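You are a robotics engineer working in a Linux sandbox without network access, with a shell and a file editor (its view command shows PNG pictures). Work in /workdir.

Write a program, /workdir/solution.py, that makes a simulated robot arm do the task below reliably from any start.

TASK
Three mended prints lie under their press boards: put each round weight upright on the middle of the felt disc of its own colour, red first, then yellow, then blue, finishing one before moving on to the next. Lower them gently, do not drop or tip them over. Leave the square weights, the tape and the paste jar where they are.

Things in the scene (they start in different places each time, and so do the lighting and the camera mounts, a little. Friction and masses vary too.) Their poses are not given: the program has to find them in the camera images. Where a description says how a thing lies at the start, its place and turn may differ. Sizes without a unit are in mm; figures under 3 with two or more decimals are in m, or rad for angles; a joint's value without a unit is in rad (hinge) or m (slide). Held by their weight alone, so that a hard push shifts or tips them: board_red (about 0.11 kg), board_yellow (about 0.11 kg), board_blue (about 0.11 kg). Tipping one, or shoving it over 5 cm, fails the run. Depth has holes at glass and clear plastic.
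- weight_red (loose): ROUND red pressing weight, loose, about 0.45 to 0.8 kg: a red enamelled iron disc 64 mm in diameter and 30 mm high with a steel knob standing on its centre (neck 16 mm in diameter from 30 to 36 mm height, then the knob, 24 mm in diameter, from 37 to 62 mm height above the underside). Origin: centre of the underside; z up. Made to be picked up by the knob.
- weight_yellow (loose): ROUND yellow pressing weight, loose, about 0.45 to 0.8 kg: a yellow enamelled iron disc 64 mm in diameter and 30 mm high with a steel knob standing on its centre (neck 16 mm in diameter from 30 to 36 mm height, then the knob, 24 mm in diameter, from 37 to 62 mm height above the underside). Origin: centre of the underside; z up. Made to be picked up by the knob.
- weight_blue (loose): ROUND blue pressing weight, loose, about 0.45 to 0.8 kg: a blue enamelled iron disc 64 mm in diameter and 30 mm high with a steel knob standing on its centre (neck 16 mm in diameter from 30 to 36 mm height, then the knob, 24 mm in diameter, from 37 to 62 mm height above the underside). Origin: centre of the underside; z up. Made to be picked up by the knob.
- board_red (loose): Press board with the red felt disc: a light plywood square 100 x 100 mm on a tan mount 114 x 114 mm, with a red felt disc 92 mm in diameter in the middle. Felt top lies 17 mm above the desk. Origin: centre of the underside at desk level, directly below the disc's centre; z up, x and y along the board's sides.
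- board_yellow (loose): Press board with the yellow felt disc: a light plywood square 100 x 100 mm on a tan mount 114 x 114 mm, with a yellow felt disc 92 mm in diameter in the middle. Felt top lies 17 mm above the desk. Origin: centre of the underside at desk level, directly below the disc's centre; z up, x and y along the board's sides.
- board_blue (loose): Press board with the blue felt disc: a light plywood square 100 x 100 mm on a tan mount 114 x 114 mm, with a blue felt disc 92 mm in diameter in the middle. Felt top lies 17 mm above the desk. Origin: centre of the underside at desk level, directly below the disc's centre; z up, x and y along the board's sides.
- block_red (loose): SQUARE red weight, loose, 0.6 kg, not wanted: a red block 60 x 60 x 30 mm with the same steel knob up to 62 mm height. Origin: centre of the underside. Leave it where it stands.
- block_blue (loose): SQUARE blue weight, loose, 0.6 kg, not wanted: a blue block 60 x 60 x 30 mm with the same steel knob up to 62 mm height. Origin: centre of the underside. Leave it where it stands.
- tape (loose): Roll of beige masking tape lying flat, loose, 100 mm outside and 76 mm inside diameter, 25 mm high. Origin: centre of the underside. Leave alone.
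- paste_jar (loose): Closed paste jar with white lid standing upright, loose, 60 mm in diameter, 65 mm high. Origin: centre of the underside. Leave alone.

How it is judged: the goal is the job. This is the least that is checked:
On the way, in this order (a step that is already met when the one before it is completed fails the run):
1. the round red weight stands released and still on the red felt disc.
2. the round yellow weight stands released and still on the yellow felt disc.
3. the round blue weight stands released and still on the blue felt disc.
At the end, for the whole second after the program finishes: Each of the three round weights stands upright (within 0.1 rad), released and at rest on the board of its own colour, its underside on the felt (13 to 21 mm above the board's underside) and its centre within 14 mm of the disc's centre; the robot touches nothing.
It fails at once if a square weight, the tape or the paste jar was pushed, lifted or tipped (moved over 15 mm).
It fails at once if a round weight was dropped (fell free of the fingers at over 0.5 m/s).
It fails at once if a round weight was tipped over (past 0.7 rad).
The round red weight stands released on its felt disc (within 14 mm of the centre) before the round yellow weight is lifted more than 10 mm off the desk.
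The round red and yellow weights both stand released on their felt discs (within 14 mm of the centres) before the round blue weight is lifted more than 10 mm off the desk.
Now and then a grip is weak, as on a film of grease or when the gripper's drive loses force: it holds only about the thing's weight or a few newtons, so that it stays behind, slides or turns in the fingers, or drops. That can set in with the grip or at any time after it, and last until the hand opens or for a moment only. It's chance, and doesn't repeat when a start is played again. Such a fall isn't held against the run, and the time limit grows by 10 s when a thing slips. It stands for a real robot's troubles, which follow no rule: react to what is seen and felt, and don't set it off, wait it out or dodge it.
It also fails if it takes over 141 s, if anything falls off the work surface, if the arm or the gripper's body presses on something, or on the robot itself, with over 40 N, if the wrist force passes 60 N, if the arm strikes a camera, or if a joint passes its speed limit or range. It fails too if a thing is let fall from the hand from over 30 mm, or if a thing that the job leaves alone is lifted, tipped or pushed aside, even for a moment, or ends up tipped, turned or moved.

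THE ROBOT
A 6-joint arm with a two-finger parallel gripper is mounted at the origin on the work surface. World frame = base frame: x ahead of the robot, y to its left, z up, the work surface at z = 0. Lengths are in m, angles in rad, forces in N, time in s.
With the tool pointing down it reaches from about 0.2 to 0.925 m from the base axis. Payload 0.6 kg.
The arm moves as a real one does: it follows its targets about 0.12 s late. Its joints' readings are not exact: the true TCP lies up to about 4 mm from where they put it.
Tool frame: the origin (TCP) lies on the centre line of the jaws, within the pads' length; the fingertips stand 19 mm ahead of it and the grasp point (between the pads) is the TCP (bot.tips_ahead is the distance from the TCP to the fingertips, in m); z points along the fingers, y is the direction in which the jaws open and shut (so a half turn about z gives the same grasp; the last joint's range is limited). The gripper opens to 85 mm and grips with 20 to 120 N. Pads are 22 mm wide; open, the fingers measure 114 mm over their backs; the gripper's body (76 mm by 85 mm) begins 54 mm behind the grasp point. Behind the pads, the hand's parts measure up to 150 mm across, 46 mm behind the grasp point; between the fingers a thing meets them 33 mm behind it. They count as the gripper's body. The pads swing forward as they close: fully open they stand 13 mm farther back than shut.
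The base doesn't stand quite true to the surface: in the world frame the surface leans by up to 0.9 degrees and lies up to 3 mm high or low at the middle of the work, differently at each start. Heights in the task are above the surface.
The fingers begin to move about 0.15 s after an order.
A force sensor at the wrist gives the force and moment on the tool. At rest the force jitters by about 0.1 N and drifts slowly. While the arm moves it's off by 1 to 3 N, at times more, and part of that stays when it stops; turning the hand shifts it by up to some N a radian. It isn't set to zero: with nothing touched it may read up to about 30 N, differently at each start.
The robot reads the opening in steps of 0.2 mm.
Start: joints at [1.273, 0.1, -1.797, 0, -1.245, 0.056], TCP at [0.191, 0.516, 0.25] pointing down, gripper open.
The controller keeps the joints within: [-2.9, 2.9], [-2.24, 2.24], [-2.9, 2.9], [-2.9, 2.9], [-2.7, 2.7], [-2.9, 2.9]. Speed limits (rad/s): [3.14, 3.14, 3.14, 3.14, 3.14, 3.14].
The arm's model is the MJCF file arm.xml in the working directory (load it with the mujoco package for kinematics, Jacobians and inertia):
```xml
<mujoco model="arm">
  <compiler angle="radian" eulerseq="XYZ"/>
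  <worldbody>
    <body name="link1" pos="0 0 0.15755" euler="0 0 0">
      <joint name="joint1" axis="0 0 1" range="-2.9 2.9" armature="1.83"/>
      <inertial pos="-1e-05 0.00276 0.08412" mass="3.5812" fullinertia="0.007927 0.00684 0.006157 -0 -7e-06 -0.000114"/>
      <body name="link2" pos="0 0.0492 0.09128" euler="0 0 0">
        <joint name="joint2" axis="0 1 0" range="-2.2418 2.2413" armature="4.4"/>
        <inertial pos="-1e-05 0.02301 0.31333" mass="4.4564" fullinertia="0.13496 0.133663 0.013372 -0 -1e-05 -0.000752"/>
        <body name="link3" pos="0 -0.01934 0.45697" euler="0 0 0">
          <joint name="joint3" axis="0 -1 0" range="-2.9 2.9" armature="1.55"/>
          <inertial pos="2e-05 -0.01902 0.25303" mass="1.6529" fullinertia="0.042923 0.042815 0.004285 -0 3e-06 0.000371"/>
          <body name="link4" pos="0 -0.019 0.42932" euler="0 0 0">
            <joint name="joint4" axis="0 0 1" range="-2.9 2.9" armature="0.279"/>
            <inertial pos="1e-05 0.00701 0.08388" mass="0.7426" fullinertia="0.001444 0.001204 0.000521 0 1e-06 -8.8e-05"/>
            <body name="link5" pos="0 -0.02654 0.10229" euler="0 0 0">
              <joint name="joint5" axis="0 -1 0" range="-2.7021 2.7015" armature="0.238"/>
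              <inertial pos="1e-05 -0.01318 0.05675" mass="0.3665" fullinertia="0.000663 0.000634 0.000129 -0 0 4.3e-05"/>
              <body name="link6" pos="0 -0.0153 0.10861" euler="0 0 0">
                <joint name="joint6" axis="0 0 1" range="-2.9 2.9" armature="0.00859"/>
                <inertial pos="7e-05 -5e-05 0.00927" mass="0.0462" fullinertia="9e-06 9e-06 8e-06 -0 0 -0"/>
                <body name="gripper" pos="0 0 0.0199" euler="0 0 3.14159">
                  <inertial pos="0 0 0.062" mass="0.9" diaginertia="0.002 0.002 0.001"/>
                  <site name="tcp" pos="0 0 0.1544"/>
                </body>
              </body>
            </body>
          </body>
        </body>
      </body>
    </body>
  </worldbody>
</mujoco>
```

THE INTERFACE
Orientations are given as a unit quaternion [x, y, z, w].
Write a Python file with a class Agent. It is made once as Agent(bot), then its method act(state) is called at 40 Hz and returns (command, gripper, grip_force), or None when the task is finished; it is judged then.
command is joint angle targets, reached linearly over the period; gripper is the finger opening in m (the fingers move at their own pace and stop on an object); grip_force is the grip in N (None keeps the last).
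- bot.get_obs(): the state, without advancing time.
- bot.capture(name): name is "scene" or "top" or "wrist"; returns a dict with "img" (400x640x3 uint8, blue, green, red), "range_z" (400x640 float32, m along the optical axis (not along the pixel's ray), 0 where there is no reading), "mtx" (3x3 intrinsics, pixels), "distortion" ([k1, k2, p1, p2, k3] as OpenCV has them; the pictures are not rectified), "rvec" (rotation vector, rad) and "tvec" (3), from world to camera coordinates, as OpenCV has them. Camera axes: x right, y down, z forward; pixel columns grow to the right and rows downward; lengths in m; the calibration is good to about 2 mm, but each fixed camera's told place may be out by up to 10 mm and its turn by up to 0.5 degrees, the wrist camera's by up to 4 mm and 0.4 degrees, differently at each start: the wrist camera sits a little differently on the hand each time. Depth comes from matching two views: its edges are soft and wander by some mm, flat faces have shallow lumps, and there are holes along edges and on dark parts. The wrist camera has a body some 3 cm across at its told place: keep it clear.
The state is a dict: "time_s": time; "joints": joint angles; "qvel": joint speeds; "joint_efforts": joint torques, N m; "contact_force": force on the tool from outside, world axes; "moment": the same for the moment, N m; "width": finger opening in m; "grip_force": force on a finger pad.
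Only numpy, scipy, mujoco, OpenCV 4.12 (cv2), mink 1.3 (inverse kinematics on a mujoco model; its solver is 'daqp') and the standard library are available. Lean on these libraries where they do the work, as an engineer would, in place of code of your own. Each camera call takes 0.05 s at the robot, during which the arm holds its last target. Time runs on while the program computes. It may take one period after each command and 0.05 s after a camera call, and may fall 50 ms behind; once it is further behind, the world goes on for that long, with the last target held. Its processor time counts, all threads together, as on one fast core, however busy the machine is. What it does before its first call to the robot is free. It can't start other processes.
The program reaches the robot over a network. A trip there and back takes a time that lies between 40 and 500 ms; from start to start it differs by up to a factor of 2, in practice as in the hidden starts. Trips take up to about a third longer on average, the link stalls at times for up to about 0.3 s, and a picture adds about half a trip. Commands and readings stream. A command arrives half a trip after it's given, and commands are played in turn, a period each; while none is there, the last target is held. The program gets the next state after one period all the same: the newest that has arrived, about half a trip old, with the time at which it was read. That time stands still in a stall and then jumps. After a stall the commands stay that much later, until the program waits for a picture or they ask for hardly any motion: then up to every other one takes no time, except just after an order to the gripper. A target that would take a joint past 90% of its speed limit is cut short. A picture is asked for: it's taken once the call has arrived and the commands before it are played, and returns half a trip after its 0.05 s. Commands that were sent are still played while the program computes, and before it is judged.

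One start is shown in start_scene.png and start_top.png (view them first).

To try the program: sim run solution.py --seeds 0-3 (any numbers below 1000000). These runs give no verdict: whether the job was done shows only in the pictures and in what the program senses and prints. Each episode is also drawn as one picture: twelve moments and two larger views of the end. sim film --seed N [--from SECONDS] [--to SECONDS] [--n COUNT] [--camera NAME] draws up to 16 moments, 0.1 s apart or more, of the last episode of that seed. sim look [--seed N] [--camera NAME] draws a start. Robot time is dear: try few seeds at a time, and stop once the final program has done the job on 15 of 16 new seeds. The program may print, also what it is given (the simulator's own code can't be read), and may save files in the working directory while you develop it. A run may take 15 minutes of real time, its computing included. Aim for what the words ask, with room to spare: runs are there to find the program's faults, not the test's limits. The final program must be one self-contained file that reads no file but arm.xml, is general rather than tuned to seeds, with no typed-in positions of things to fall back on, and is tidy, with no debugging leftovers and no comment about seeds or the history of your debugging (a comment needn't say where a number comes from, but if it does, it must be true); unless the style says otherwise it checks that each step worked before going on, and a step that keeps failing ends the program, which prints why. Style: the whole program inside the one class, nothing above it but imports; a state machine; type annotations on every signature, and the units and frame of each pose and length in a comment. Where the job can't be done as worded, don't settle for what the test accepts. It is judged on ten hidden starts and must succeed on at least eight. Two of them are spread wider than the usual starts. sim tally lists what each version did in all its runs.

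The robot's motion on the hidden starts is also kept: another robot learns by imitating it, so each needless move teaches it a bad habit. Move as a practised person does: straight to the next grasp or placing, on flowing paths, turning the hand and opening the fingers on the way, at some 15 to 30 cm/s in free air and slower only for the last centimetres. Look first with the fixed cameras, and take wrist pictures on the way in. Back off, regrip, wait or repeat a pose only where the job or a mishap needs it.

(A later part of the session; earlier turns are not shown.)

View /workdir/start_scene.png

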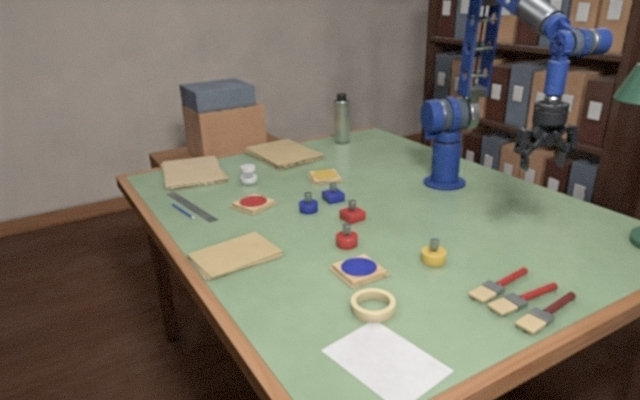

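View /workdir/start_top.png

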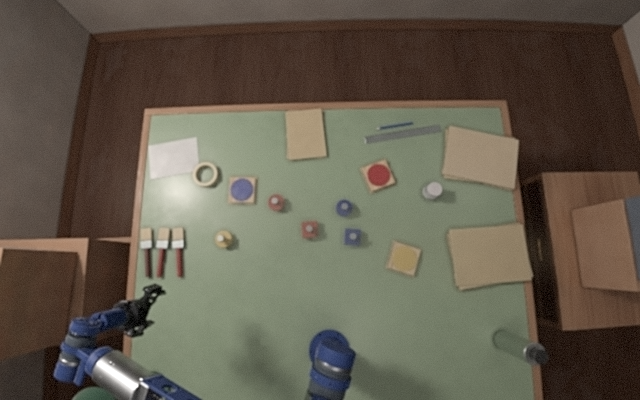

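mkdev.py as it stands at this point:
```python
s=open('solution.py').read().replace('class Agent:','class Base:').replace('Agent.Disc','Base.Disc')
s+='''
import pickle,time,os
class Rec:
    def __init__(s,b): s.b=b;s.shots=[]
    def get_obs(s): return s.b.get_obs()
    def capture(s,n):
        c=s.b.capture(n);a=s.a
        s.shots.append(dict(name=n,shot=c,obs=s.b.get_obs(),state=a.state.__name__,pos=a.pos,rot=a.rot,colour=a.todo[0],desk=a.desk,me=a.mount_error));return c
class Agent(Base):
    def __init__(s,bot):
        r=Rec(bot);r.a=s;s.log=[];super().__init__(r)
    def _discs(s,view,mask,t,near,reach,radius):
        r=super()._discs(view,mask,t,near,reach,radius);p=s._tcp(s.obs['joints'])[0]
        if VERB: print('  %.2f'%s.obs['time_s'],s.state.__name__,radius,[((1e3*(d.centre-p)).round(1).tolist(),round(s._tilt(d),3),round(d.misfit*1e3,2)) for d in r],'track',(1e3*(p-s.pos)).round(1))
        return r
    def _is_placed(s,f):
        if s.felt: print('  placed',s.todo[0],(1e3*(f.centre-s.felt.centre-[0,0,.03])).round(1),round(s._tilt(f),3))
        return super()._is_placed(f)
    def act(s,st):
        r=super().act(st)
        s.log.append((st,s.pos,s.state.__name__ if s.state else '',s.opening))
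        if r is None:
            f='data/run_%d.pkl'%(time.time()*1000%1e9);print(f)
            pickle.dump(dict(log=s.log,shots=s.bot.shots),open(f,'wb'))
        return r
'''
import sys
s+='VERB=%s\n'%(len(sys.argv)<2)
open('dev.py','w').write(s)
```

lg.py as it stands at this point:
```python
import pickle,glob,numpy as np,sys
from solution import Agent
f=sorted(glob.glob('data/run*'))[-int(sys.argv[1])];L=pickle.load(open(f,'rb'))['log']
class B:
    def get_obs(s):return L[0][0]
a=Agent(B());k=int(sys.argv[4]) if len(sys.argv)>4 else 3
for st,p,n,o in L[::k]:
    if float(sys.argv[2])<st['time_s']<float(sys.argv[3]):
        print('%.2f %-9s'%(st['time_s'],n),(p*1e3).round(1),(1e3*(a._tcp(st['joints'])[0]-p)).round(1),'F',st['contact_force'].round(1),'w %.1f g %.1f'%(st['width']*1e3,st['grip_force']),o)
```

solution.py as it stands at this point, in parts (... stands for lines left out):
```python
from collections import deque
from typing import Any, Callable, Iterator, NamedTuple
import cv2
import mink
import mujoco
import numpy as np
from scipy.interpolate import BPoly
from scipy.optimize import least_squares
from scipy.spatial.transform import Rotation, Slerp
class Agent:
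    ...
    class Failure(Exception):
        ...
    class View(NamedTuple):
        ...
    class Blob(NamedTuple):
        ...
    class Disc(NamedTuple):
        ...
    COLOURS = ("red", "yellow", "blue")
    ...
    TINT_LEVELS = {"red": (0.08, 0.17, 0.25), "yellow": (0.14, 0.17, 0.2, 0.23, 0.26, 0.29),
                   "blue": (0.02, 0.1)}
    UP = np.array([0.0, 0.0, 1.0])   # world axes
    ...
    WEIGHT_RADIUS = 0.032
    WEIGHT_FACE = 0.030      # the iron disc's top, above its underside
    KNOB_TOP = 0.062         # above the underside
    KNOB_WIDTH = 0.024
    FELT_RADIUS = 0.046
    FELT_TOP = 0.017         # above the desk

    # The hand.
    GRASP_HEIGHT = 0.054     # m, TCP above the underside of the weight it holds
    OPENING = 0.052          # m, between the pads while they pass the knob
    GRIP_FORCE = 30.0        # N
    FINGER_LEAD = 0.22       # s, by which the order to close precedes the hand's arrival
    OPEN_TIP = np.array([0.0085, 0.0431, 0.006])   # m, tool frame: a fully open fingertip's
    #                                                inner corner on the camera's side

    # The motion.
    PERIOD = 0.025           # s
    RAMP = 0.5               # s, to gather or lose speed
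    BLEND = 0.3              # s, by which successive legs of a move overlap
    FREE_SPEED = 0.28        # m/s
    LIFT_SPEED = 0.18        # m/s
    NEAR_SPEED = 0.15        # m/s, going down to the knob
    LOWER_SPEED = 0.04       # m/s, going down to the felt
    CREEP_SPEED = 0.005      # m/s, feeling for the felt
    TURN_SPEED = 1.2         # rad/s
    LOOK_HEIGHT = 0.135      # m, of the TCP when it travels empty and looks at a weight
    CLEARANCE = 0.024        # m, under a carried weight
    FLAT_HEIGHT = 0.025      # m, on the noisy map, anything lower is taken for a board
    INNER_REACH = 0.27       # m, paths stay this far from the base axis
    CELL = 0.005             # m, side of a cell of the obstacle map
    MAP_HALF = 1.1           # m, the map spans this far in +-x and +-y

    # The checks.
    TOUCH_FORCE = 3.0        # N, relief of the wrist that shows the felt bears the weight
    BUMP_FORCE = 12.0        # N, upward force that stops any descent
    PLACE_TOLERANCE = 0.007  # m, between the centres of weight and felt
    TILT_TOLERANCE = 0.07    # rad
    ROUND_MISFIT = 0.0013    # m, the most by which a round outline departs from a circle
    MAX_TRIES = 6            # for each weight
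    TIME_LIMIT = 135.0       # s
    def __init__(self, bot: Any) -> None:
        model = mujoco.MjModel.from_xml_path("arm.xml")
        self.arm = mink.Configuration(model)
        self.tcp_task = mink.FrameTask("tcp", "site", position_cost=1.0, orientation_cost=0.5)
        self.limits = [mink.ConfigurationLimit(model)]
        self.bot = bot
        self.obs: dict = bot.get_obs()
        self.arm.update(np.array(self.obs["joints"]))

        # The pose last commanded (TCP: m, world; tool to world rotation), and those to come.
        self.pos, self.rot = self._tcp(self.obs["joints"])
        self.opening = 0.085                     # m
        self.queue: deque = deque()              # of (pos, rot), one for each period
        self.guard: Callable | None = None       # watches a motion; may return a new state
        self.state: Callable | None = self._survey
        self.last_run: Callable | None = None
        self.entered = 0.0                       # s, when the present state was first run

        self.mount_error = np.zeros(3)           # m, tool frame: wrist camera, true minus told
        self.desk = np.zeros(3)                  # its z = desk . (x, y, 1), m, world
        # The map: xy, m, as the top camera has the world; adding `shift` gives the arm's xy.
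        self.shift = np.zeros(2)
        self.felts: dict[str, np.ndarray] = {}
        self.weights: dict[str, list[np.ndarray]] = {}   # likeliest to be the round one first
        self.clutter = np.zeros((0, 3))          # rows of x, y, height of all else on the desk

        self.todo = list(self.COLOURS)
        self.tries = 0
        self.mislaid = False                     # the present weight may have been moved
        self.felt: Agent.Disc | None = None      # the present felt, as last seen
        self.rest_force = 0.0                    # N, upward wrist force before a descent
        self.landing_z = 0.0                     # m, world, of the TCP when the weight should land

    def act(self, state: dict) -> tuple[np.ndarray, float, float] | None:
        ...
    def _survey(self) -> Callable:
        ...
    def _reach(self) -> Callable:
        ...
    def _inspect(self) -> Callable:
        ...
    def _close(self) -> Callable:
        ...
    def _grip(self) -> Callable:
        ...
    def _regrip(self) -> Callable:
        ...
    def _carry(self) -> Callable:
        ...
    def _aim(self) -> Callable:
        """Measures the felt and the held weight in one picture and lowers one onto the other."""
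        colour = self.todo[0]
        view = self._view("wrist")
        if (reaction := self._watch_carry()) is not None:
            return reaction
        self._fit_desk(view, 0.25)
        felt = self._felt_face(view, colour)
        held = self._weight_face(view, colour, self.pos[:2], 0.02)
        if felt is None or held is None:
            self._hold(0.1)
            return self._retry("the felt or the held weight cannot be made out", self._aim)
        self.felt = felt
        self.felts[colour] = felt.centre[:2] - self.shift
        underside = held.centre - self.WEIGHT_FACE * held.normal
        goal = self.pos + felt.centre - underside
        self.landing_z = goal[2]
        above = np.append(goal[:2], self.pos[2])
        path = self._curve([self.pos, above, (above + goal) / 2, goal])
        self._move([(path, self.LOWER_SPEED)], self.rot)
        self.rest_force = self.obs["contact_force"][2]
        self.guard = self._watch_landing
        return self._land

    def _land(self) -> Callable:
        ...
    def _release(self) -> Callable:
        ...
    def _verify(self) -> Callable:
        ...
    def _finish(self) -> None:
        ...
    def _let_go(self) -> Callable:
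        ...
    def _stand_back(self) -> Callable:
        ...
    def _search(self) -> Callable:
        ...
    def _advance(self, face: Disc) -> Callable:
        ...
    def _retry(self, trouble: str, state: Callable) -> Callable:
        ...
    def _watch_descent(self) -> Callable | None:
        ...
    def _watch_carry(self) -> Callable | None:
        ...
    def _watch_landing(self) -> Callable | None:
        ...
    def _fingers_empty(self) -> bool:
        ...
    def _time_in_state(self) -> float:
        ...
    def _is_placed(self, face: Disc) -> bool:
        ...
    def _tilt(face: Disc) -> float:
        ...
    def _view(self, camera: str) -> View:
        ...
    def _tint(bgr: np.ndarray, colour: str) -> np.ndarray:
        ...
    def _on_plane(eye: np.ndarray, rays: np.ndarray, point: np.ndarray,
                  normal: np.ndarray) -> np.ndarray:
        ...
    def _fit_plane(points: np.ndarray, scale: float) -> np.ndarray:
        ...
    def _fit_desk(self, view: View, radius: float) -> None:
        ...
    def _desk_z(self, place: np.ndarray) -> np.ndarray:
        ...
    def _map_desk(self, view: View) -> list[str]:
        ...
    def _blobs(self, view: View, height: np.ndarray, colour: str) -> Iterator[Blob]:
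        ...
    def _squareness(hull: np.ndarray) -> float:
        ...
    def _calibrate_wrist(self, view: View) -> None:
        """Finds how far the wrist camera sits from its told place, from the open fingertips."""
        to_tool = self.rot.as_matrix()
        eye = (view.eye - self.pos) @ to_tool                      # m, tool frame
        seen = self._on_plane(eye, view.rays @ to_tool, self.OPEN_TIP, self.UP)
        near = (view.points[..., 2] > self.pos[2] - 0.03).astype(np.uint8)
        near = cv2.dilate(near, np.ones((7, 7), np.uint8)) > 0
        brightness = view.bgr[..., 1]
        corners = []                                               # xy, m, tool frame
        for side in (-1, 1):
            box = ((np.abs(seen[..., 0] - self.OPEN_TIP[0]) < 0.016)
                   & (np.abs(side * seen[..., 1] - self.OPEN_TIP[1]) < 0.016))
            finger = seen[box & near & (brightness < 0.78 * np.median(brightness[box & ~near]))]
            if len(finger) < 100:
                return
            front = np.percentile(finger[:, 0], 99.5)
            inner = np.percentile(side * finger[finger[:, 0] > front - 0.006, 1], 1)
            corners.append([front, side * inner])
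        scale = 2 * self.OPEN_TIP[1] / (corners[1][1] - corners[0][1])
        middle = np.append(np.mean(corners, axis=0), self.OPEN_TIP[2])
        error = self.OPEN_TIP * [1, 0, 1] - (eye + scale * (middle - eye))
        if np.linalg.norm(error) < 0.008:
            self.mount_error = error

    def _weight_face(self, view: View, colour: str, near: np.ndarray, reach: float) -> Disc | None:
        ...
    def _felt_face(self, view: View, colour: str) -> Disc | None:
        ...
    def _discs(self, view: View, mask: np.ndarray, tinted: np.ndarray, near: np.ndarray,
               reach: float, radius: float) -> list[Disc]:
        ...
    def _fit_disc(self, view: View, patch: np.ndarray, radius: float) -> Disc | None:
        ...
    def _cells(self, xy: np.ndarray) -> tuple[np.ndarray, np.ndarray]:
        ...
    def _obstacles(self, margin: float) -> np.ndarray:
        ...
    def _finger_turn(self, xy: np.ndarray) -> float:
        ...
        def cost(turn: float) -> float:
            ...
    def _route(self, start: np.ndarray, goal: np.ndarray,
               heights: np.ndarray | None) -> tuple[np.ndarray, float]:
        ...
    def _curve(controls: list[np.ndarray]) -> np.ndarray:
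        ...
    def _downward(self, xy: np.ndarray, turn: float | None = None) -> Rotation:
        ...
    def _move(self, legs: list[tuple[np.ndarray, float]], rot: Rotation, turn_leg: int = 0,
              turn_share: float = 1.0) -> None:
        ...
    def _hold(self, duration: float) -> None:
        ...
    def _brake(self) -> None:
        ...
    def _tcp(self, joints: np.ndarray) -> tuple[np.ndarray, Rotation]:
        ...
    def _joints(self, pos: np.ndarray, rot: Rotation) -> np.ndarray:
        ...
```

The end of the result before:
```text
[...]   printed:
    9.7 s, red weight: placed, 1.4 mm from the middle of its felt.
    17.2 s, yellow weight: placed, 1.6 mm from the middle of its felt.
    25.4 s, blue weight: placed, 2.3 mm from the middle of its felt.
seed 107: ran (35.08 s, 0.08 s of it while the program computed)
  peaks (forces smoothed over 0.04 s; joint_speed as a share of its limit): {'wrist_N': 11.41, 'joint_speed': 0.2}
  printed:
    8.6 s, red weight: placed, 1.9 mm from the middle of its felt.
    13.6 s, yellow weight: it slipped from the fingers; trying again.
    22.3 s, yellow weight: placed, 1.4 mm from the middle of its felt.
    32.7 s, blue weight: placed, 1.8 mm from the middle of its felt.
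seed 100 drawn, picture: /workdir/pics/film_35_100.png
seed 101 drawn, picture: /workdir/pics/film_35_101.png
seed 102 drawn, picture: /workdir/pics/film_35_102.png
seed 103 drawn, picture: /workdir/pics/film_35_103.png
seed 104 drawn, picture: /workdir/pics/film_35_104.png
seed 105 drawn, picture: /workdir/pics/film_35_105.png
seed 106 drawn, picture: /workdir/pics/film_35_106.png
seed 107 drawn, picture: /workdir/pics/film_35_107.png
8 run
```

```bash
cd /workdir; cat > ed.py <<'E'
s=open('solution.py').read()
def rep(a,b):
    global s
    assert s.count(a)==1,(s.count(a),a)
    s=s.replace(a,b)
rep("        goal = self.pos + felt.centre - underside\n","""        hand = view.eye - self.rot.apply(self.mount + self.mount_error)   # TCP as the picture was
        goal = hand + felt.centre - underside
""".replace("# TCP as the picture was","# the TCP, when seen"))
rep("        self.mount_error = np.zeros(3)           # m, tool frame: wrist camera, true minus told\n",
"""        self.mount = np.zeros(3)                 # m, tool frame: the wrist camera's told place
        self.mount_error = np.zeros(3)           # m, tool frame: its true place minus the told
""")
rep("        eye = (view.eye - self.pos) @ to_tool                      # m, tool frame\n","        self.mount = eye = (view.eye - self.pos) @ to_tool         # m, tool frame\n")
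open('solution.py','w').write(s)
E
python ed.py; python mkdev.py; sim run dev.py --seeds 102-103 | grep -v 0.046
```

View /workdir/pics/film_35_107.png

```text
seed 102: ran (28.88 s, 0.17 s of it while the program computed)
  peaks (forces smoothed over 0.04 s; joint_speed as a share of its limit): {'wrist_N': 10.73, 'joint_speed': 0.2}
  printed:
      3.27 _inspect 0.032 [([-10.1, -4.5, -103.6], 0.009, 0.43)] track [-0.6 -0.3  0. ]
      7.08 _aim 0.032 [([-0.8, 0.3, -24.6], 0.025, 0.31)] track [-0.6 -0.2  0.3]
      9.22 _verify 0.032 [([0.2, 1.2, -23.6], 0.008, 0.32)] track [0.7 0.5 0.5]
      placed red [1.1 0.5 0. ] 0.008
    9.2 s, red weight: placed, 1.2 mm from the middle of its felt.
      12.72 _inspect 0.032 [([1.3, 2.2, -106.2], 0.011, 0.48)] track [-0.4  0.5 -0.2]
      15.93 _aim 0.032 [([2.1, -0.6, -23.9], 0.034, 0.36)] track [0.7 0.1 0.5]
      18.26 _verify 0.032 [([0.9, 0.7, -22.6], 0.017, 0.26)] track [ 1.1 -0.1  0.4]
      placed yellow [ 1.6 -0.2 -0.1] 0.017
    18.3 s, yellow weight: placed, 1.6 mm from the middle of its felt.
      20.48 _inspect 0.032 [([0.1, -2.3, -105.9], 0.006, 0.44)] track [0.  0.1 0.1]
      24.21 _aim 0.032 [([1.3, 0.7, -23.8], 0.023, 0.32)] track [-1.   0.3 -0.2]
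      26.50 _verify 0.032 [([0.9, 0.4, -22.7], 0.012, 0.26)] track [ 1.1 -0.5  0.4]
      placed blue [ 0.8 -0.4 -0.1] 0.012
    26.5 s, blue weight: placed, 0.9 mm from the middle of its felt.
    data/run_222402150.pkl
seed 103: ran (29.97 s, 0.12 s of it while the program computed)
  peaks (forces smoothed over 0.04 s; joint_speed as a share of its limit): {'wrist_N': 8.86, 'joint_speed': 0.19}
  printed:
      2.62 _inspect 0.032 [([-0.7, -9.3, -103.5], 0.006, 0.52)] track [-0.4 -0.2 -0.1]
    4.6 s, red weight: it slipped from the fingers; trying again.
      6.38 _inspect 0.032 [([0.2, 0.3, -104.9], 0.004, 0.34)] track [-0.4  0.3 -0.5]
      11.19 _aim 0.032 [([0.7, 0.2, -24.6], 0.021, 0.3)] track [-1.5  0.  -0.3]
      13.46 _verify 0.032 [([1.1, -0.2, -23.2], 0.011, 0.32)] track [ 0.5 -0.4  0.1]
      placed red [ 0.4 -0.3 -0.1] 0.011
    13.5 s, red weight: placed, 0.5 mm from the middle of its felt.
      15.18 _inspect 0.032 [([1.2, -6.9, -106.1], 0.008, 0.63)] track [ 0.4 -0.2  0.2]
      18.15 _aim 0.032 [([1.3, -1.4, -24.5], 0.025, 0.37)] track [0.  0.  0.1]
      20.36 _verify 0.032 [([0.8, 0.2, -23.9], 0.008, 0.3)] track [ 1.3 -0.4  0.6]
      placed yellow [ 0.8 -0.3 -0.3] 0.008
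    20.4 s, yellow weight: placed, 0.8 mm from the middle of its felt.
      22.29 _inspect 0.032 [([-0.3, 3.1, -104.9], 0.004, 0.43)] track [-0.4  0.  -0.1]
      25.53 _aim 0.032 [([1.5, -0.3, -23.8], 0.029, 0.34)] track [-0.1  0.1  0.2]
      27.72 _verify 0.032 [([1.1, 0.3, -23.5], 0.008, 0.34)] track [ 0.9 -0.2  0.5]
      placed blue [ 1.2  0.1 -0.2] 0.008
    27.7 s, blue weight: placed, 1.2 mm from the middle of its felt.
    data/run_222408502.pkl
seed 102 drawn, picture: /workdir/pics/film_37_102.png
seed 103 drawn, picture: /workdir/pics/film_37_103.png
2 run
```

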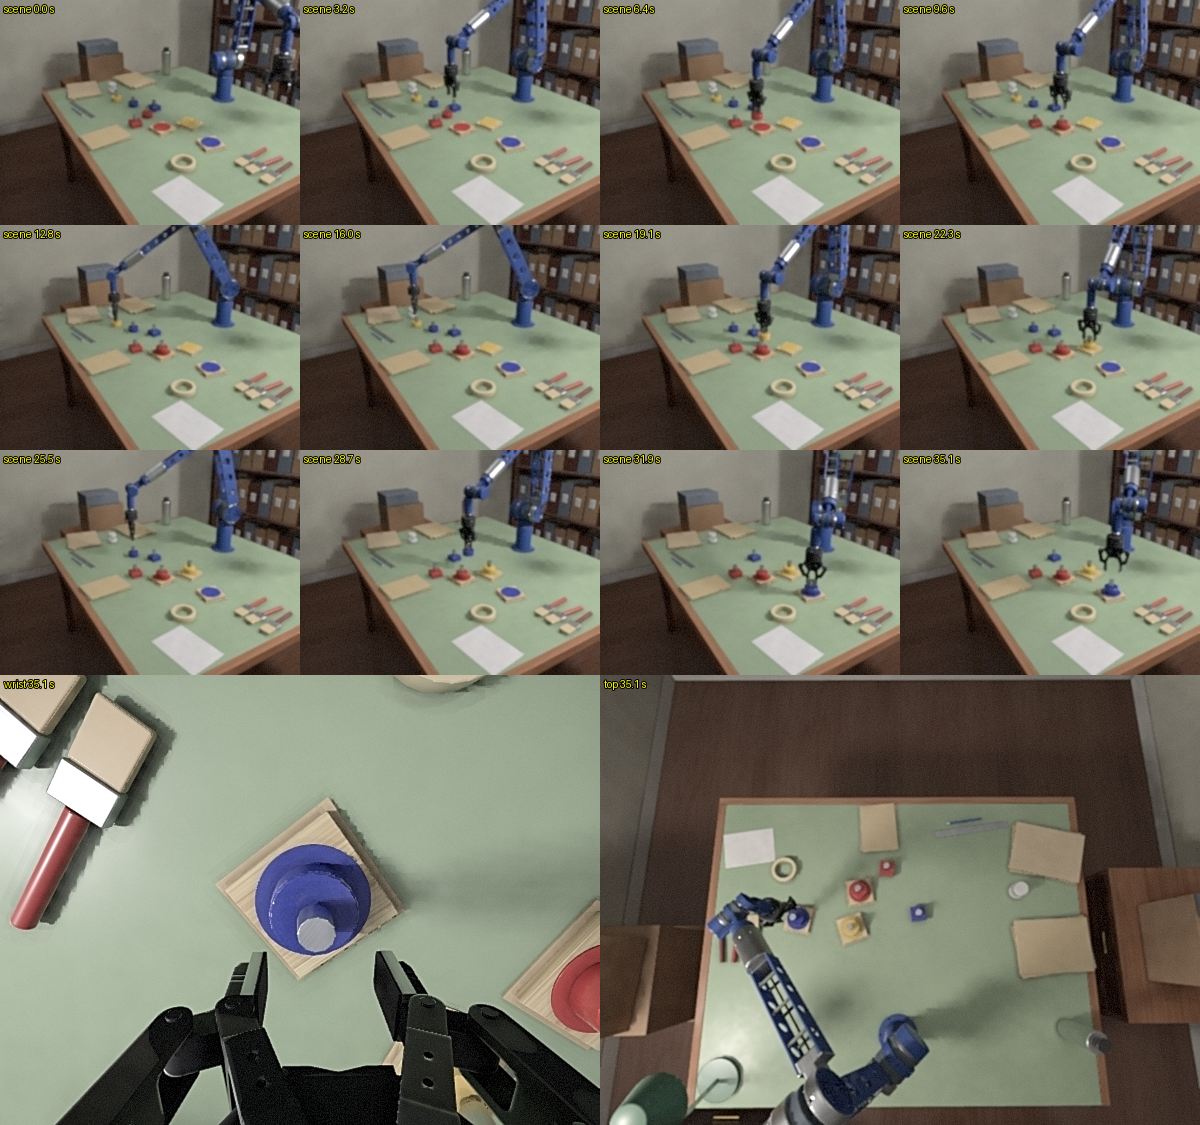

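```bash
cd /workdir; python lg.py 1 3.6 4.8 2; echo; python lg.py 1 7.5 8.6 2; echo; python lg.py 1 11.1 13.5 3; python w.py 1 0 1 2 3
```

View /workdir/w.png

```text
3.62 _close    [494.2 346.9  55.4] [-0.4 -0.3  6.3] F [ 1.2 -0.3  6.7] w 52.0 g 0.0 0.0
3.68 _close    [494.2 346.9  55.4] [-0.4 -0.4  2.3] F [ 0.8 -0.1  5.7] w 52.0 g 0.0 0.0
3.74 _close    [494.2 346.9  55.4] [-0.3 -0.3  0.6] F [ 1.1 -0.3  5.6] w 48.5 g 0.0 0.0
3.78 _close    [494.2 346.9  55.4] [-0.2 -0.2  0.1] F [ 1.2 -0.4  6. ] w 42.4 g 0.0 0.0
3.82 _close    [494.2 346.9  55.4] [-0.1 -0.1  0.1] F [ 1.1 -0.   6. ] w 37.4 g 0.0 0.0
3.88 _close    [494.2 346.9  55.4] [0.  0.  0.1] F [ 1.3 -0.   6.2] w 27.5 g 0.0 0.0
3.92 _aim      [494.2 346.9  55.4] [ 0.2 -0.   0.3] F [-4.8  3.  15.5] w 22.9 g 31.0 0.0
3.98 _aim      [494.2 346.9  55.6] [0.4 0.1 0.2] F [0.6 0.2 9.3] w 22.9 g 31.6 0.0
4.03 _aim      [494.2 346.9  56.2] [ 0.4  0.1 -0.5] F [0.7 0.  9.5] w 22.9 g 31.6 0.0
4.08 _aim      [494.2 346.9  57.9] [ 0.4  0.1 -2.1] F [0.5 0.  9.5] w 22.9 g 31.6 0.0
4.14 _aim      [494.2 346.9  60.8] [ 0.4  0.1 -5.1] F [1.1 0.2 8.5] w 22.9 g 31.5 0.0
4.17 _aim      [494.2 346.9  65.3] [ 0.4  0.1 -9.6] F [1.2 0.2 8.5] w 22.9 g 31.5 0.0
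4.17 _aim      [494.2 346.9  71.2] [  0.4   0.1 -15.5] F [1.2 0.2 8.5] w 22.9 g 31.5 0.0
4.29 _aim      [494.2 346.9  77.7] [  0.1  -0.2 -21.7] F [ 1.5 -0.1  4.4] w 23.1 g 18.4 0.0
4.32 _aim      [494.2 346.9  84. ] [ -0.1  -0.3 -27.5] F [ 1.3 -0.1  4.4] w 23.1 g 18.3 0.0
4.38 _aim      [494.2 346.8  89.2] [ -0.6  -0.6 -31.2] F [1.5 0.1 4.6] w 23.1 g 17.5 0.0
4.43 _aim      [494.2 346.2  92.9] [ -1.1  -0.3 -32.7] F [ 1.2 -0.6  4.3] w 23.1 g 16.2 0.0
4.49 _aim      [494.2 344.4  95.2] [ -1.3   1.3 -29.9] F [ 2.  -0.3  4.2] w 23.1 g 13.4 0.0
4.54 _aim      [494.1 340.6  96.3] [ -1.    5.3 -24.9] F [ 0.4 -0.3  4.3] w 23.1 g 9.6 0.0
4.58 _aim      [493.9 334.3  96.7] [ -0.4  12.  -19.6] F [1.1 0.3 5.5] w 22.5 g 11.4 0.0
4.63 _reach    [493.6 325.4  96.7] [  0.5  21.4 -12.9] F [1.9 0.2 6.4] w 16.2 g 0.0 0.0
4.68 _reach    [493.3 315.8  96.7] [ 1.4 31.3 -7.1] F [ 0.9 -0.2  6. ] w 8.1 g 0.0 0.0
4.73 _reach    [492.8 307.4  96.7] [ 2.  39.1 -3. ] F [ 1.4 -0.1  6.4] w 0.8 g 0.0 0.0
4.78 _reach    [492.5 300.8  96.7] [ 2.6 43.9 -0.4] F [1.5 1.  7.3] w 0.0 g 0.0 0.0

7.56 _close    [493.6 347.1  55.3] [-0.1 -0.3  0.2] F [ 1.2 -0.4  6.4] w 42.4 g 0.0 0.0
7.60 _close    [493.6 347.1  55.3] [ 0.1 -0.2  0.1] F [ 1.1 -0.5  6.1] w 36.2 g 0.0 0.0
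7.64 _close    [493.6 347.1  55.3] [ 0.1 -0.2  0.1] F [ 1.2 -0.3  6.2] w 30.0 g 0.0 0.0
7.70 _aim      [493.6 347.1  55.3] [ 0.3 -0.1  0.3] F [ 3.3 -2.   6.3] w 22.9 g 31.2 0.0
7.72 _aim      [493.6 347.1  55.5] [ 0.4 -0.1  0.1] F [0.6 0.2 9.1] w 22.9 g 31.7 0.0
7.81 _aim      [493.6 347.1  56.1] [ 0.4 -0.1 -0.5] F [ 0.7 -0.5  9.6] w 22.9 g 31.7 0.0
7.85 _aim      [493.6 347.1  57.8] [ 0.4 -0.1 -2.2] F [ 0.8 -0.3  9.7] w 22.9 g 31.7 0.0
7.90 _aim      [493.6 347.1  60.7] [ 0.4 -0.1 -5.1] F [ 0.6 -0.4  9.4] w 22.9 g 31.7 0.0
7.95 _aim      [493.6 347.1  65.3] [ 0.4 -0.1 -9.7] F [ 0.6 -0.4  9.5] w 22.9 g 31.7 0.0
8.01 _aim      [493.6 347.1  71.1] [  0.3  -0.1 -15.5] F [ 1.6 -0.3  6.3] w 22.9 g 31.5 0.0
8.05 _aim      [493.6 347.1  77.6] [  0.2  -0.2 -22. ] F [ 1.9 -0.1  1.7] w 22.9 g 30.9 0.0
8.09 _aim      [493.6 347.1  83.9] [ -0.5  -0.6 -27.9] F [ 0.9 -0.7  0.3] w 22.9 g 30.9 0.0
8.15 _aim      [493.6 347.   89.1] [ -1.5  -1.3 -31.2] F [ 1.  -0.4  0.4] w 22.9 g 30.9 0.0
8.20 _aim      [493.6 346.4  92.9] [ -2.   -1.1 -31.4] F [ 0.5 -1.4  0.5] w 22.9 g 30.8 0.0
8.24 _aim      [493.5 344.5  95.2] [ -2.    0.8 -29.3] F [ 1.  -1.5  0.1] w 22.9 g 30.8 0.0
8.30 _aim      [493.5 340.7  96.2] [ -1.4   5.1 -22.6] F [ 0.4 -1.1  0.5] w 22.9 g 30.9 0.0
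8.35 _aim      [493.3 334.4  96.6] [ -0.5  12.  -15.9] F [ 0.6 -1.2  1.8] w 22.9 g 30.9 0.0
8.38 _aim      [493.  325.5  96.7] [  0.2  21.2 -11.6] F [ 1.  -1.1  2.6] w 22.9 g 30.9 0.0
8.43 _aim      [492.6 314.3  96.7] [ 1.1 32.7 -7. ] F [ 1.7 -0.8  2.7] w 22.9 g 30.9 0.0
8.50 _aim      [491.9 301.5  96.7] [ 1.9 44.4 -1.6] F [1.4 0.7 2.6] w 22.9 g 30.9 0.0
8.55 _aim      [491.1 287.9  96.7] [ 2.9 55.1  0.2] F [1.  2.2 1.8] w 22.9 g 30.9 0.0

11.28 _land     [ 596.5 -274.8   97.5] [-1.4  0.1 -0.1] F [ 0.5 -0.5  1.2] w 22.9 g 30.9 0.0
11.35 _land     [ 596.7 -275.2   97.5] [-1.3  0.5  0.2] F [ 0.3 -0.1  1.2] w 22.9 g 30.9 0.0
11.43 _land     [ 597.2 -276.3   97.2] [-1.4  1.6  0.6] F [0.5 0.  1.4] w 22.9 g 30.9 0.0
11.50 _land     [ 597.9 -277.8   96. ] [-1.7  3.1  1.7] F [ 0.6 -0.3  1.4] w 22.9 g 30.9 0.0
11.58 _land     [ 598.4 -279.    93.8] [-1.9  4.2  3.8] F [0.  0.1 1.2] w 22.9 g 30.9 0.0
11.65 _land     [ 598.8 -279.9   91. ] [-1.6  4.6  6.3] F [ 0.6 -0.1  1. ] w 22.9 g 30.9 0.0
11.72 _land     [ 599.  -280.3   88.1] [-1.1  4.   8.4] F [ 0.3 -0.2  1.1] w 22.9 g 30.9 0.0
11.80 _land     [ 599.1 -280.6   85.2] [-0.5  2.8  9.5] F [ 0.5 -0.6  1.6] w 22.9 g 30.9 0.0
11.88 _land     [ 599.2 -280.8   82.3] [-0.3  1.7  9.8] F [ 0.8 -0.7  0.8] w 22.9 g 30.9 0.0
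11.94 _land     [ 599.2 -280.8   79.3] [-0.2  1.2 10.5] F [ 0.4 -0.5  1. ] w 22.9 g 30.9 0.0
12.01 _land     [ 599.2 -280.9   76.7] [ 0.1  0.6 10.8] F [ 0.7 -0.4  1.1] w 22.9 g 30.9 0.0
12.10 _land     [ 599.3 -280.9   74.7] [0.6 0.1 9.5] F [ 1.  -0.2  1. ] w 22.9 g 30.9 0.0
12.18 _land     [ 599.3 -280.9   73.5] [ 0.4 -0.   7.4] F [ 0.6 -0.3  1.2] w 22.9 g 30.9 0.0
12.26 _land     [ 599.3 -280.9   73. ] [ 0.2 -0.   4.9] F [ 0.8 -0.4  1.2] w 22.9 g 30.9 0.0
12.32 _land     [ 599.3 -280.9   72.9] [0.1 0.  3.1] F [ 0.6 -0.4  0.9] w 22.9 g 30.9 0.0
12.39 _release  [ 599.3 -280.9   72.9] [-0.   0.   1.3] F [0.7 0.  0.8] w 22.9 g 30.9 0.0
12.47 _release  [ 599.3 -280.9   72.9] [-0.1  0.   0.3] F [ 0.8 -0.1  1.2] w 22.9 g 30.9 0.0
12.55 _release  [ 599.3 -280.9   72.9] [0.  0.  0.1] F [ 0.9 -0.3  1.4] w 22.9 g 30.9 0.0
12.62 _release  [ 599.3 -280.9   72.7] [ 0.1 -0.   0.3] F [ 0.9 -0.4  1.1] w 22.9 g 30.9 0.0
12.70 _release  [ 599.3 -280.9   72.3] [ 0.1 -0.   0.7] F [ 0.6 -0.4  1.1] w 22.9 g 30.9 0.0
12.78 _release  [ 599.3 -280.9   71.9] [ 0.1 -0.1  1.1] F [ 0.6 -0.3  1.3] w 22.9 g 30.9 0.0
12.85 _release  [ 599.3 -280.9   71.5] [ 0.1 -0.1  1.4] F [ 0.8 -0.2  1.3] w 22.9 g 30.9 0.0
12.92 _release  [ 599.3 -280.9   71.1] [ 0.2 -0.1  1.7] F [ 0.2 -0.5  3.6] w 22.9 g 31.1 0.0
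13.01 _verify   [ 599.3 -280.9   71.1] [ 0.2 -0.2  1.6] F [-0.3 -0.2  5.7] w 22.9 g 31.4 0.052
13.07 _verify   [ 599.3 -280.9   71.1] [ 0.2 -0.3  1.6] F [-1.   0.2  7.8] w 22.9 g 31.6 0.052
13.16 _verify   [ 599.3 -280.9   71.1] [ 0.3 -0.3  1.6] F [-1.6  0.5 10.5] w 22.9 g 31.8 0.052
13.23 _verify   [ 599.3 -280.9   71.1] [ 0.5 -0.4  1.4] F [0.1 0.1 6.2] w 24.1 g 0.1 0.052
```

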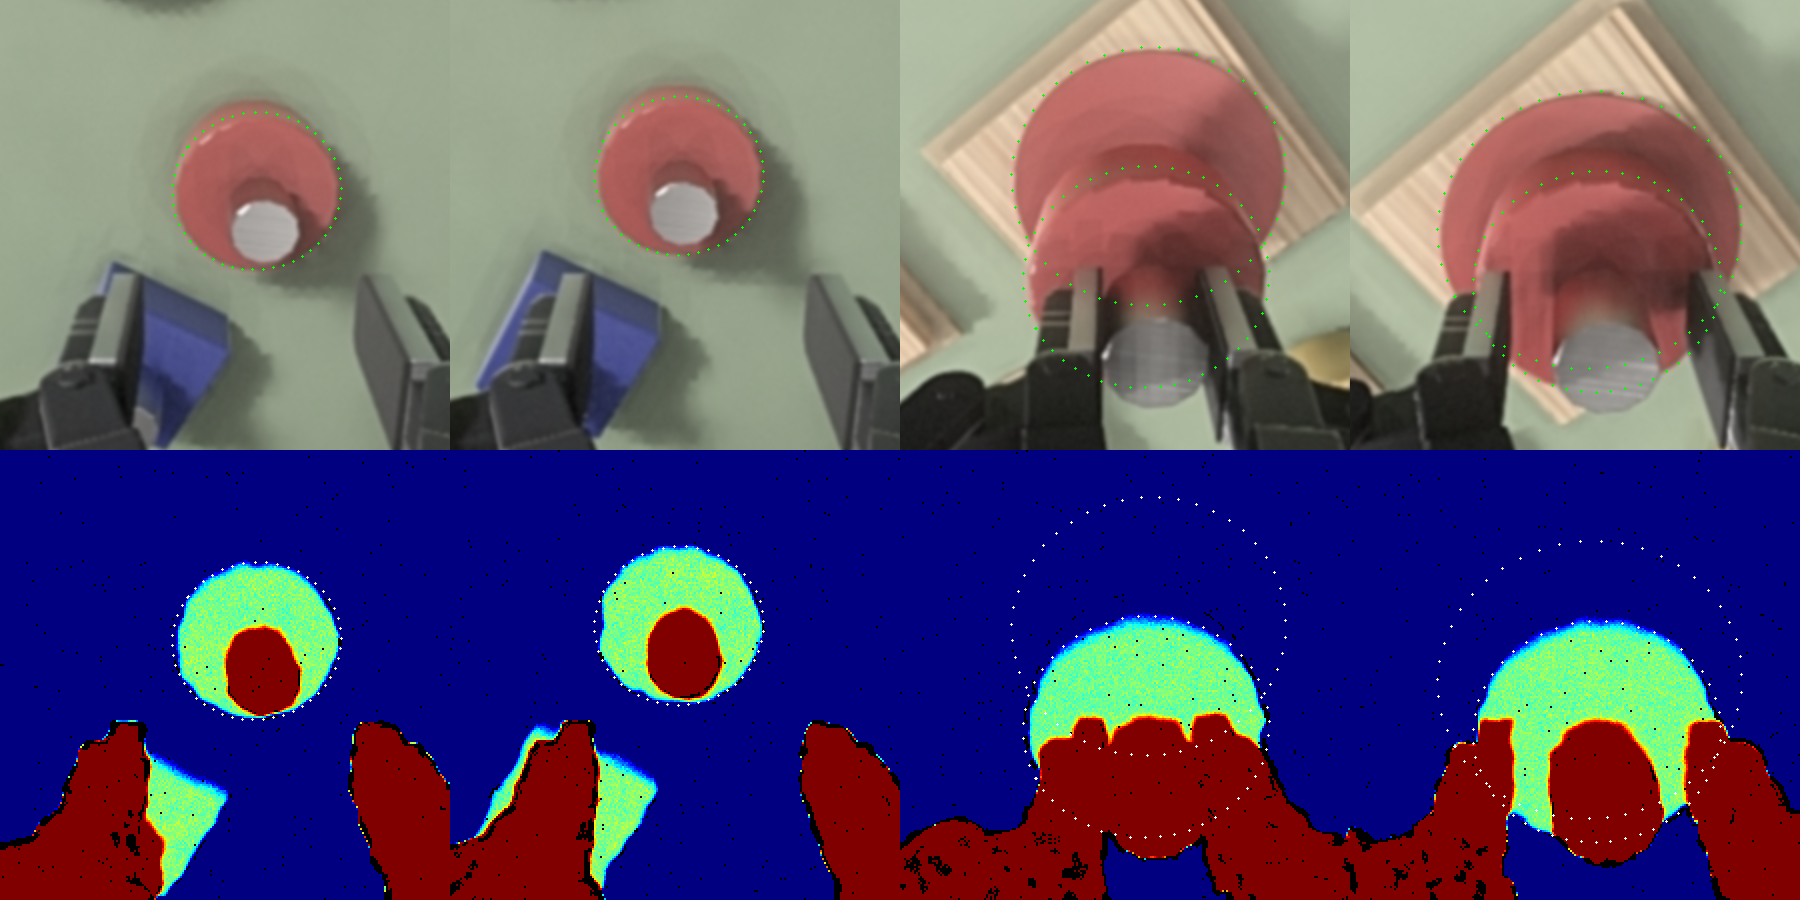

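```bash
cd /workdir; cat > ed.py <<'E'
s=open('solution.py').read()
def rep(a,b):
    global s
    assert s.count(a)==1,(s.count(a),a)
    s=s.replace(a,b)
rep("""        goal = hand + felt.centre - underside
        self.landing_z = goal[2]
""","""        goal = hand + felt.centre - underside
        self.landing_z = goal[2]
        goal[2] -= self.ARM_GIVE
""")
rep("    INNER_REACH =","    ARM_GIVE = 0.0015        # m, further travel that passes the load from the arm to the felt\n    INNER_REACH =")
rep("GRIP_FORCE = 30.0","GRIP_FORCE = 40.0")
open('solution.py','w').write(s)
E
python ed.py; awk 'length>100' solution.py; sim run solution.py --seeds 200-207 | grep -v -e drawn -e printed
```

```text
seed 200: ran (27.08 s, 0.07 s of it while the program computed)
  peaks (forces smoothed over 0.04 s; joint_speed as a share of its limit): {'wrist_N': 9.0, 'joint_speed': 0.23}
    9.1 s, red weight: placed, 0.7 mm from the middle of its felt.
    16.4 s, yellow weight: placed, 1.0 mm from the middle of its felt.
    24.6 s, blue weight: placed, 1.3 mm from the middle of its felt.
seed 201: ran (29.69 s, 0.07 s of it while the program computed)
  peaks (forces smoothed over 0.04 s; joint_speed as a share of its limit): {'wrist_N': 10.5, 'joint_speed': 0.27}
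    10.7 s, red weight: placed, 1.2 mm from the middle of its felt.
    20.1 s, yellow weight: placed, 0.4 mm from the middle of its felt.
    27.4 s, blue weight: placed, 1.6 mm from the middle of its felt.
seed 202: ran (29.52 s, 0.07 s of it while the program computed)
  peaks (forces smoothed over 0.04 s; joint_speed as a share of its limit): {'wrist_N': 8.03, 'joint_speed': 0.25}
    11.7 s, red weight: placed, 1.8 mm from the middle of its felt.
    19.5 s, yellow weight: placed, 1.2 mm from the middle of its felt.
    27.3 s, blue weight: placed, 1.0 mm from the middle of its felt.
seed 203: ran (29.01 s, 0.18 s of it while the program computed)
  peaks (forces smoothed over 0.04 s; joint_speed as a share of its limit): {'wrist_N': 11.01, 'joint_speed': 0.21}
    9.3 s, red weight: placed, 1.6 mm from the middle of its felt.
    18.0 s, yellow weight: placed, 0.8 mm from the middle of its felt.
    26.7 s, blue weight: placed, 1.5 mm from the middle of its felt.
seed 204: ran (31.44 s, 0.06 s of it while the program computed)
  peaks (forces smoothed over 0.04 s; joint_speed as a share of its limit): {'wrist_N': 8.79, 'joint_speed': 0.24}
    10.3 s, red weight: placed, 0.8 mm from the middle of its felt.
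    19.5 s, yellow weight: placed, 1.7 mm from the middle of its felt.
    29.1 s, blue weight: placed, 1.4 mm from the middle of its felt.
seed 205: ran (25.04 s, 0.06 s of it while the program computed)
  peaks (forces smoothed over 0.04 s; joint_speed as a share of its limit): {'wrist_N': 8.84, 'joint_speed': 0.21}
    8.0 s, red weight: placed, 1.4 mm from the middle of its felt.
    15.2 s, yellow weight: placed, 0.8 mm from the middle of its felt.
    22.6 s, blue weight: placed, 1.0 mm from the middle of its felt.
seed 206: ran (28.97 s, 0.05 s of it while the program computed)
  peaks (forces smoothed over 0.04 s; joint_speed as a share of its limit): {'wrist_N': 8.73, 'joint_speed': 0.22}
    10.7 s, red weight: placed, 1.0 mm from the middle of its felt.
    18.5 s, yellow weight: placed, 0.4 mm from the middle of its felt.
    26.6 s, blue weight: placed, 0.8 mm from the middle of its felt.
seed 207: ran (30.07 s, 0.12 s of it while the program computed)
  peaks (forces smoothed over 0.04 s; joint_speed as a share of its limit): {'wrist_N': 8.97, 'joint_speed': 0.21}
    8.6 s, red weight: placed, 1.7 mm from the middle of its felt.
    17.7 s, yellow weight: placed, 1.3 mm from the middle of its felt.
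    27.7 s, blue weight: placed, 1.2 mm from the middle of its felt.
8 run
```

```bash
cd /workdir; sim run solution.py --seeds 208-215 | grep -v -e drawn -e printed; python - <<'E'
import cv2,numpy as np,glob,os
for k,rng in enumerate((range(200,208),range(208,216))):
    T=[]
    for s in rng:
        im=cv2.imread(max(glob.glob(f'pics/film_*_{s}.png'),key=os.path.getmtime))
        t=im[675:,600:][110:330,110:510];T.append(cv2.putText(cv2.resize(t,None,fx=1.2,fy=1.2),str(s),(5,20),0,.7,(0,255,255),2))
    globals()['R%d'%k]=T
T=R0+R1;cv2.imwrite('m.png',np.vstack([np.hstack(T[i:i+4]) for i in range(0,16,4)]))
E
sim tally
```

View /workdir/m.png

```text
seed 208: ran (26.23 s, 0.07 s of it while the program computed)
  peaks (forces smoothed over 0.04 s; joint_speed as a share of its limit): {'wrist_N': 8.72, 'joint_speed': 0.22}
    7.8 s, red weight: placed, 1.4 mm from the middle of its felt.
    16.8 s, yellow weight: placed, 1.8 mm from the middle of its felt.
    23.9 s, blue weight: placed, 1.5 mm from the middle of its felt.
seed 209: ran (28.92 s, 0.07 s of it while the program computed)
  peaks (forces smoothed over 0.04 s; joint_speed as a share of its limit): {'wrist_N': 8.33, 'joint_speed': 0.25}
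    10.4 s, red weight: placed, 1.1 mm from the middle of its felt.
    18.5 s, yellow weight: placed, 1.3 mm from the middle of its felt.
    26.5 s, blue weight: placed, 1.0 mm from the middle of its felt.
seed 210: ran (33.98 s, 0.07 s of it while the program computed)
  peaks (forces smoothed over 0.04 s; joint_speed as a share of its limit): {'wrist_N': 8.54, 'joint_speed': 0.26}
    10.4 s, red weight: placed, 1.1 mm from the middle of its felt.
    20.0 s, yellow weight: placed, 1.4 mm from the middle of its felt.
    31.6 s, blue weight: placed, 1.7 mm from the middle of its felt.
seed 211: ran (27.66 s, 0.07 s of it while the program computed)
  peaks (forces smoothed over 0.04 s; joint_speed as a share of its limit): {'wrist_N': 8.44, 'joint_speed': 0.24}
    9.1 s, red weight: placed, 1.0 mm from the middle of its felt.
    17.6 s, yellow weight: placed, 1.8 mm from the middle of its felt.
    25.4 s, blue weight: placed, 1.2 mm from the middle of its felt.
seed 212: ran (27.03 s, 0.07 s of it while the program computed)
  peaks (forces smoothed over 0.04 s; joint_speed as a share of its limit): {'wrist_N': 8.87, 'joint_speed': 0.18}
    9.2 s, red weight: placed, 1.6 mm from the middle of its felt.
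    18.1 s, yellow weight: placed, 1.0 mm from the middle of its felt.
    24.7 s, blue weight: placed, 1.1 mm from the middle of its felt.
seed 213: ran (27.57 s, 0.1 s of it while the program computed)
  peaks (forces smoothed over 0.04 s; joint_speed as a share of its limit): {'wrist_N': 9.18, 'joint_speed': 0.22}
    9.0 s, red weight: placed, 0.9 mm from the middle of its felt.
    16.5 s, yellow weight: placed, 0.7 mm from the middle of its felt.
    25.3 s, blue weight: placed, 0.3 mm from the middle of its felt.
seed 214: ran (34.6 s, 0.07 s of it while the program computed)
  peaks (forces smoothed over 0.04 s; joint_speed as a share of its limit): {'wrist_N': 10.72, 'joint_speed': 0.2}
    5.9 s, red weight: it slipped from the fingers; trying again.
    13.6 s, red weight: placed, 0.5 mm from the middle of its felt.
    23.4 s, yellow weight: placed, 0.8 mm from the middle of its felt.
    32.2 s, blue weight: placed, 0.8 mm from the middle of its felt.
seed 215: ran (32.22 s, 0.07 s of it while the program computed)
  peaks (forces smoothed over 0.04 s; joint_speed as a share of its limit): {'wrist_N': 8.82, 'joint_speed': 0.26}
    6.7 s, red weight: it slipped from the fingers; trying again.
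    13.9 s, red weight: placed, 0.9 mm from the middle of its felt.
    22.1 s, yellow weight: placed, 1.2 mm from the middle of its felt.
    29.9 s, blue weight: placed, 1.8 mm from the middle of its felt.
8 run
version 1, probe.py: 2 runs, on seeds 0-1; peak wrist force 0 N, highest fall 0 mm, largest shift of a thing to be left alone 0 mm
version 2, probe.py: 12 runs, on seeds 2-13; peak wrist force 0 N, highest fall 0 mm, largest shift of a thing to be left alone 0 mm
version 3, dev.py: 2 runs, on seeds 0-1; peak wrist force 1 N, highest fall 0 mm, largest shift of a thing to be left alone 0 mm
version 4, dev.py: 2 runs, on seeds 0-1; peak wrist force 9 N, highest fall 0 mm, largest shift of a thing to be left alone 0 mm
version 5, dev.py: 6 runs, on seeds 2-7; peak wrist force 9 N, highest fall 0 mm, largest shift of a thing to be left alone 0 mm
version 6, inject.py: 3 runs, on seeds 2-4; peak wrist force 9 N, highest fall 28 mm, largest shift of a thing to be left alone 0 mm
version 7, solution.py: 8 runs, on seeds 100-107; peak wrist force 11 N, highest fall 0 mm, largest shift of a thing to be left alone 0 mm
version 8, dev.py: 2 runs, on seeds 102-103; peak wrist force 11 N, highest fall 0 mm, largest shift of a thing to be left alone 0 mm
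version 9, solution.py as it stands: 16 runs, on seeds 200-215; peak wrist force 11 N, highest fall 0 mm, largest shift of a thing to be left alone 0 mm
```

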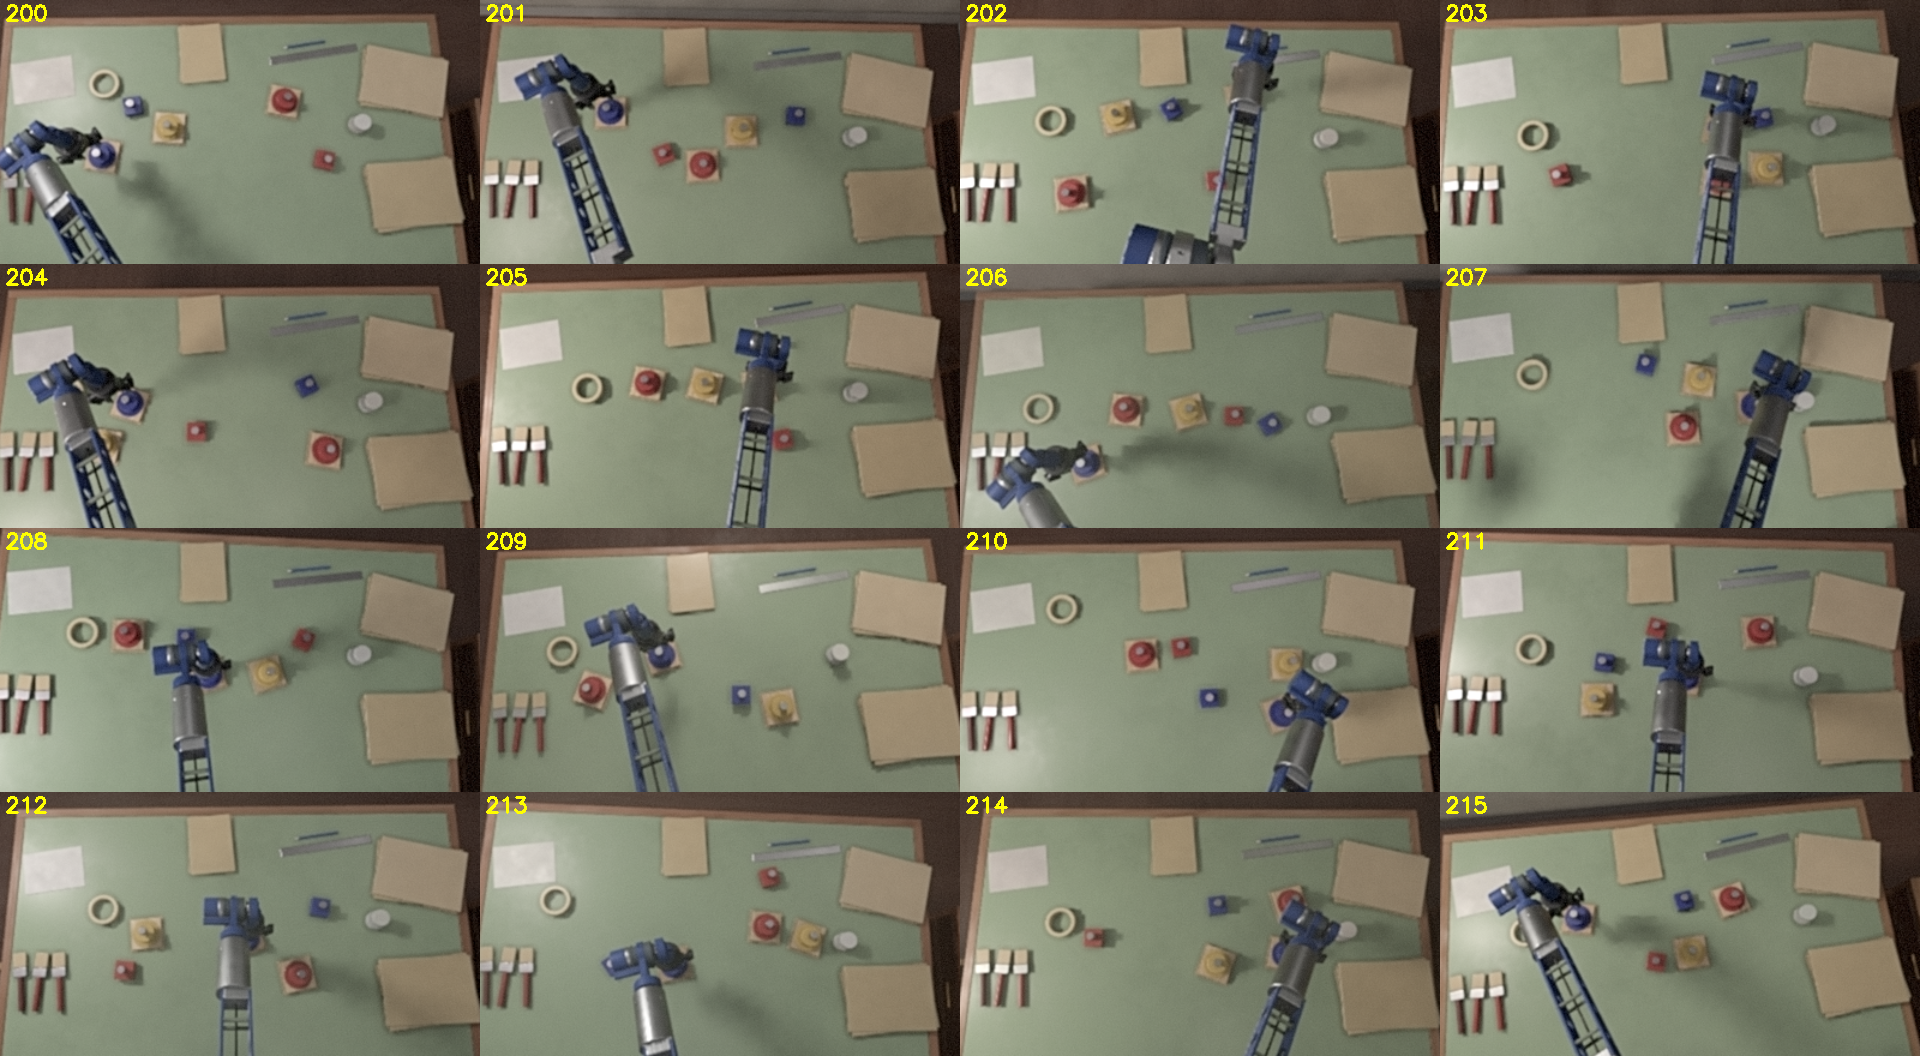

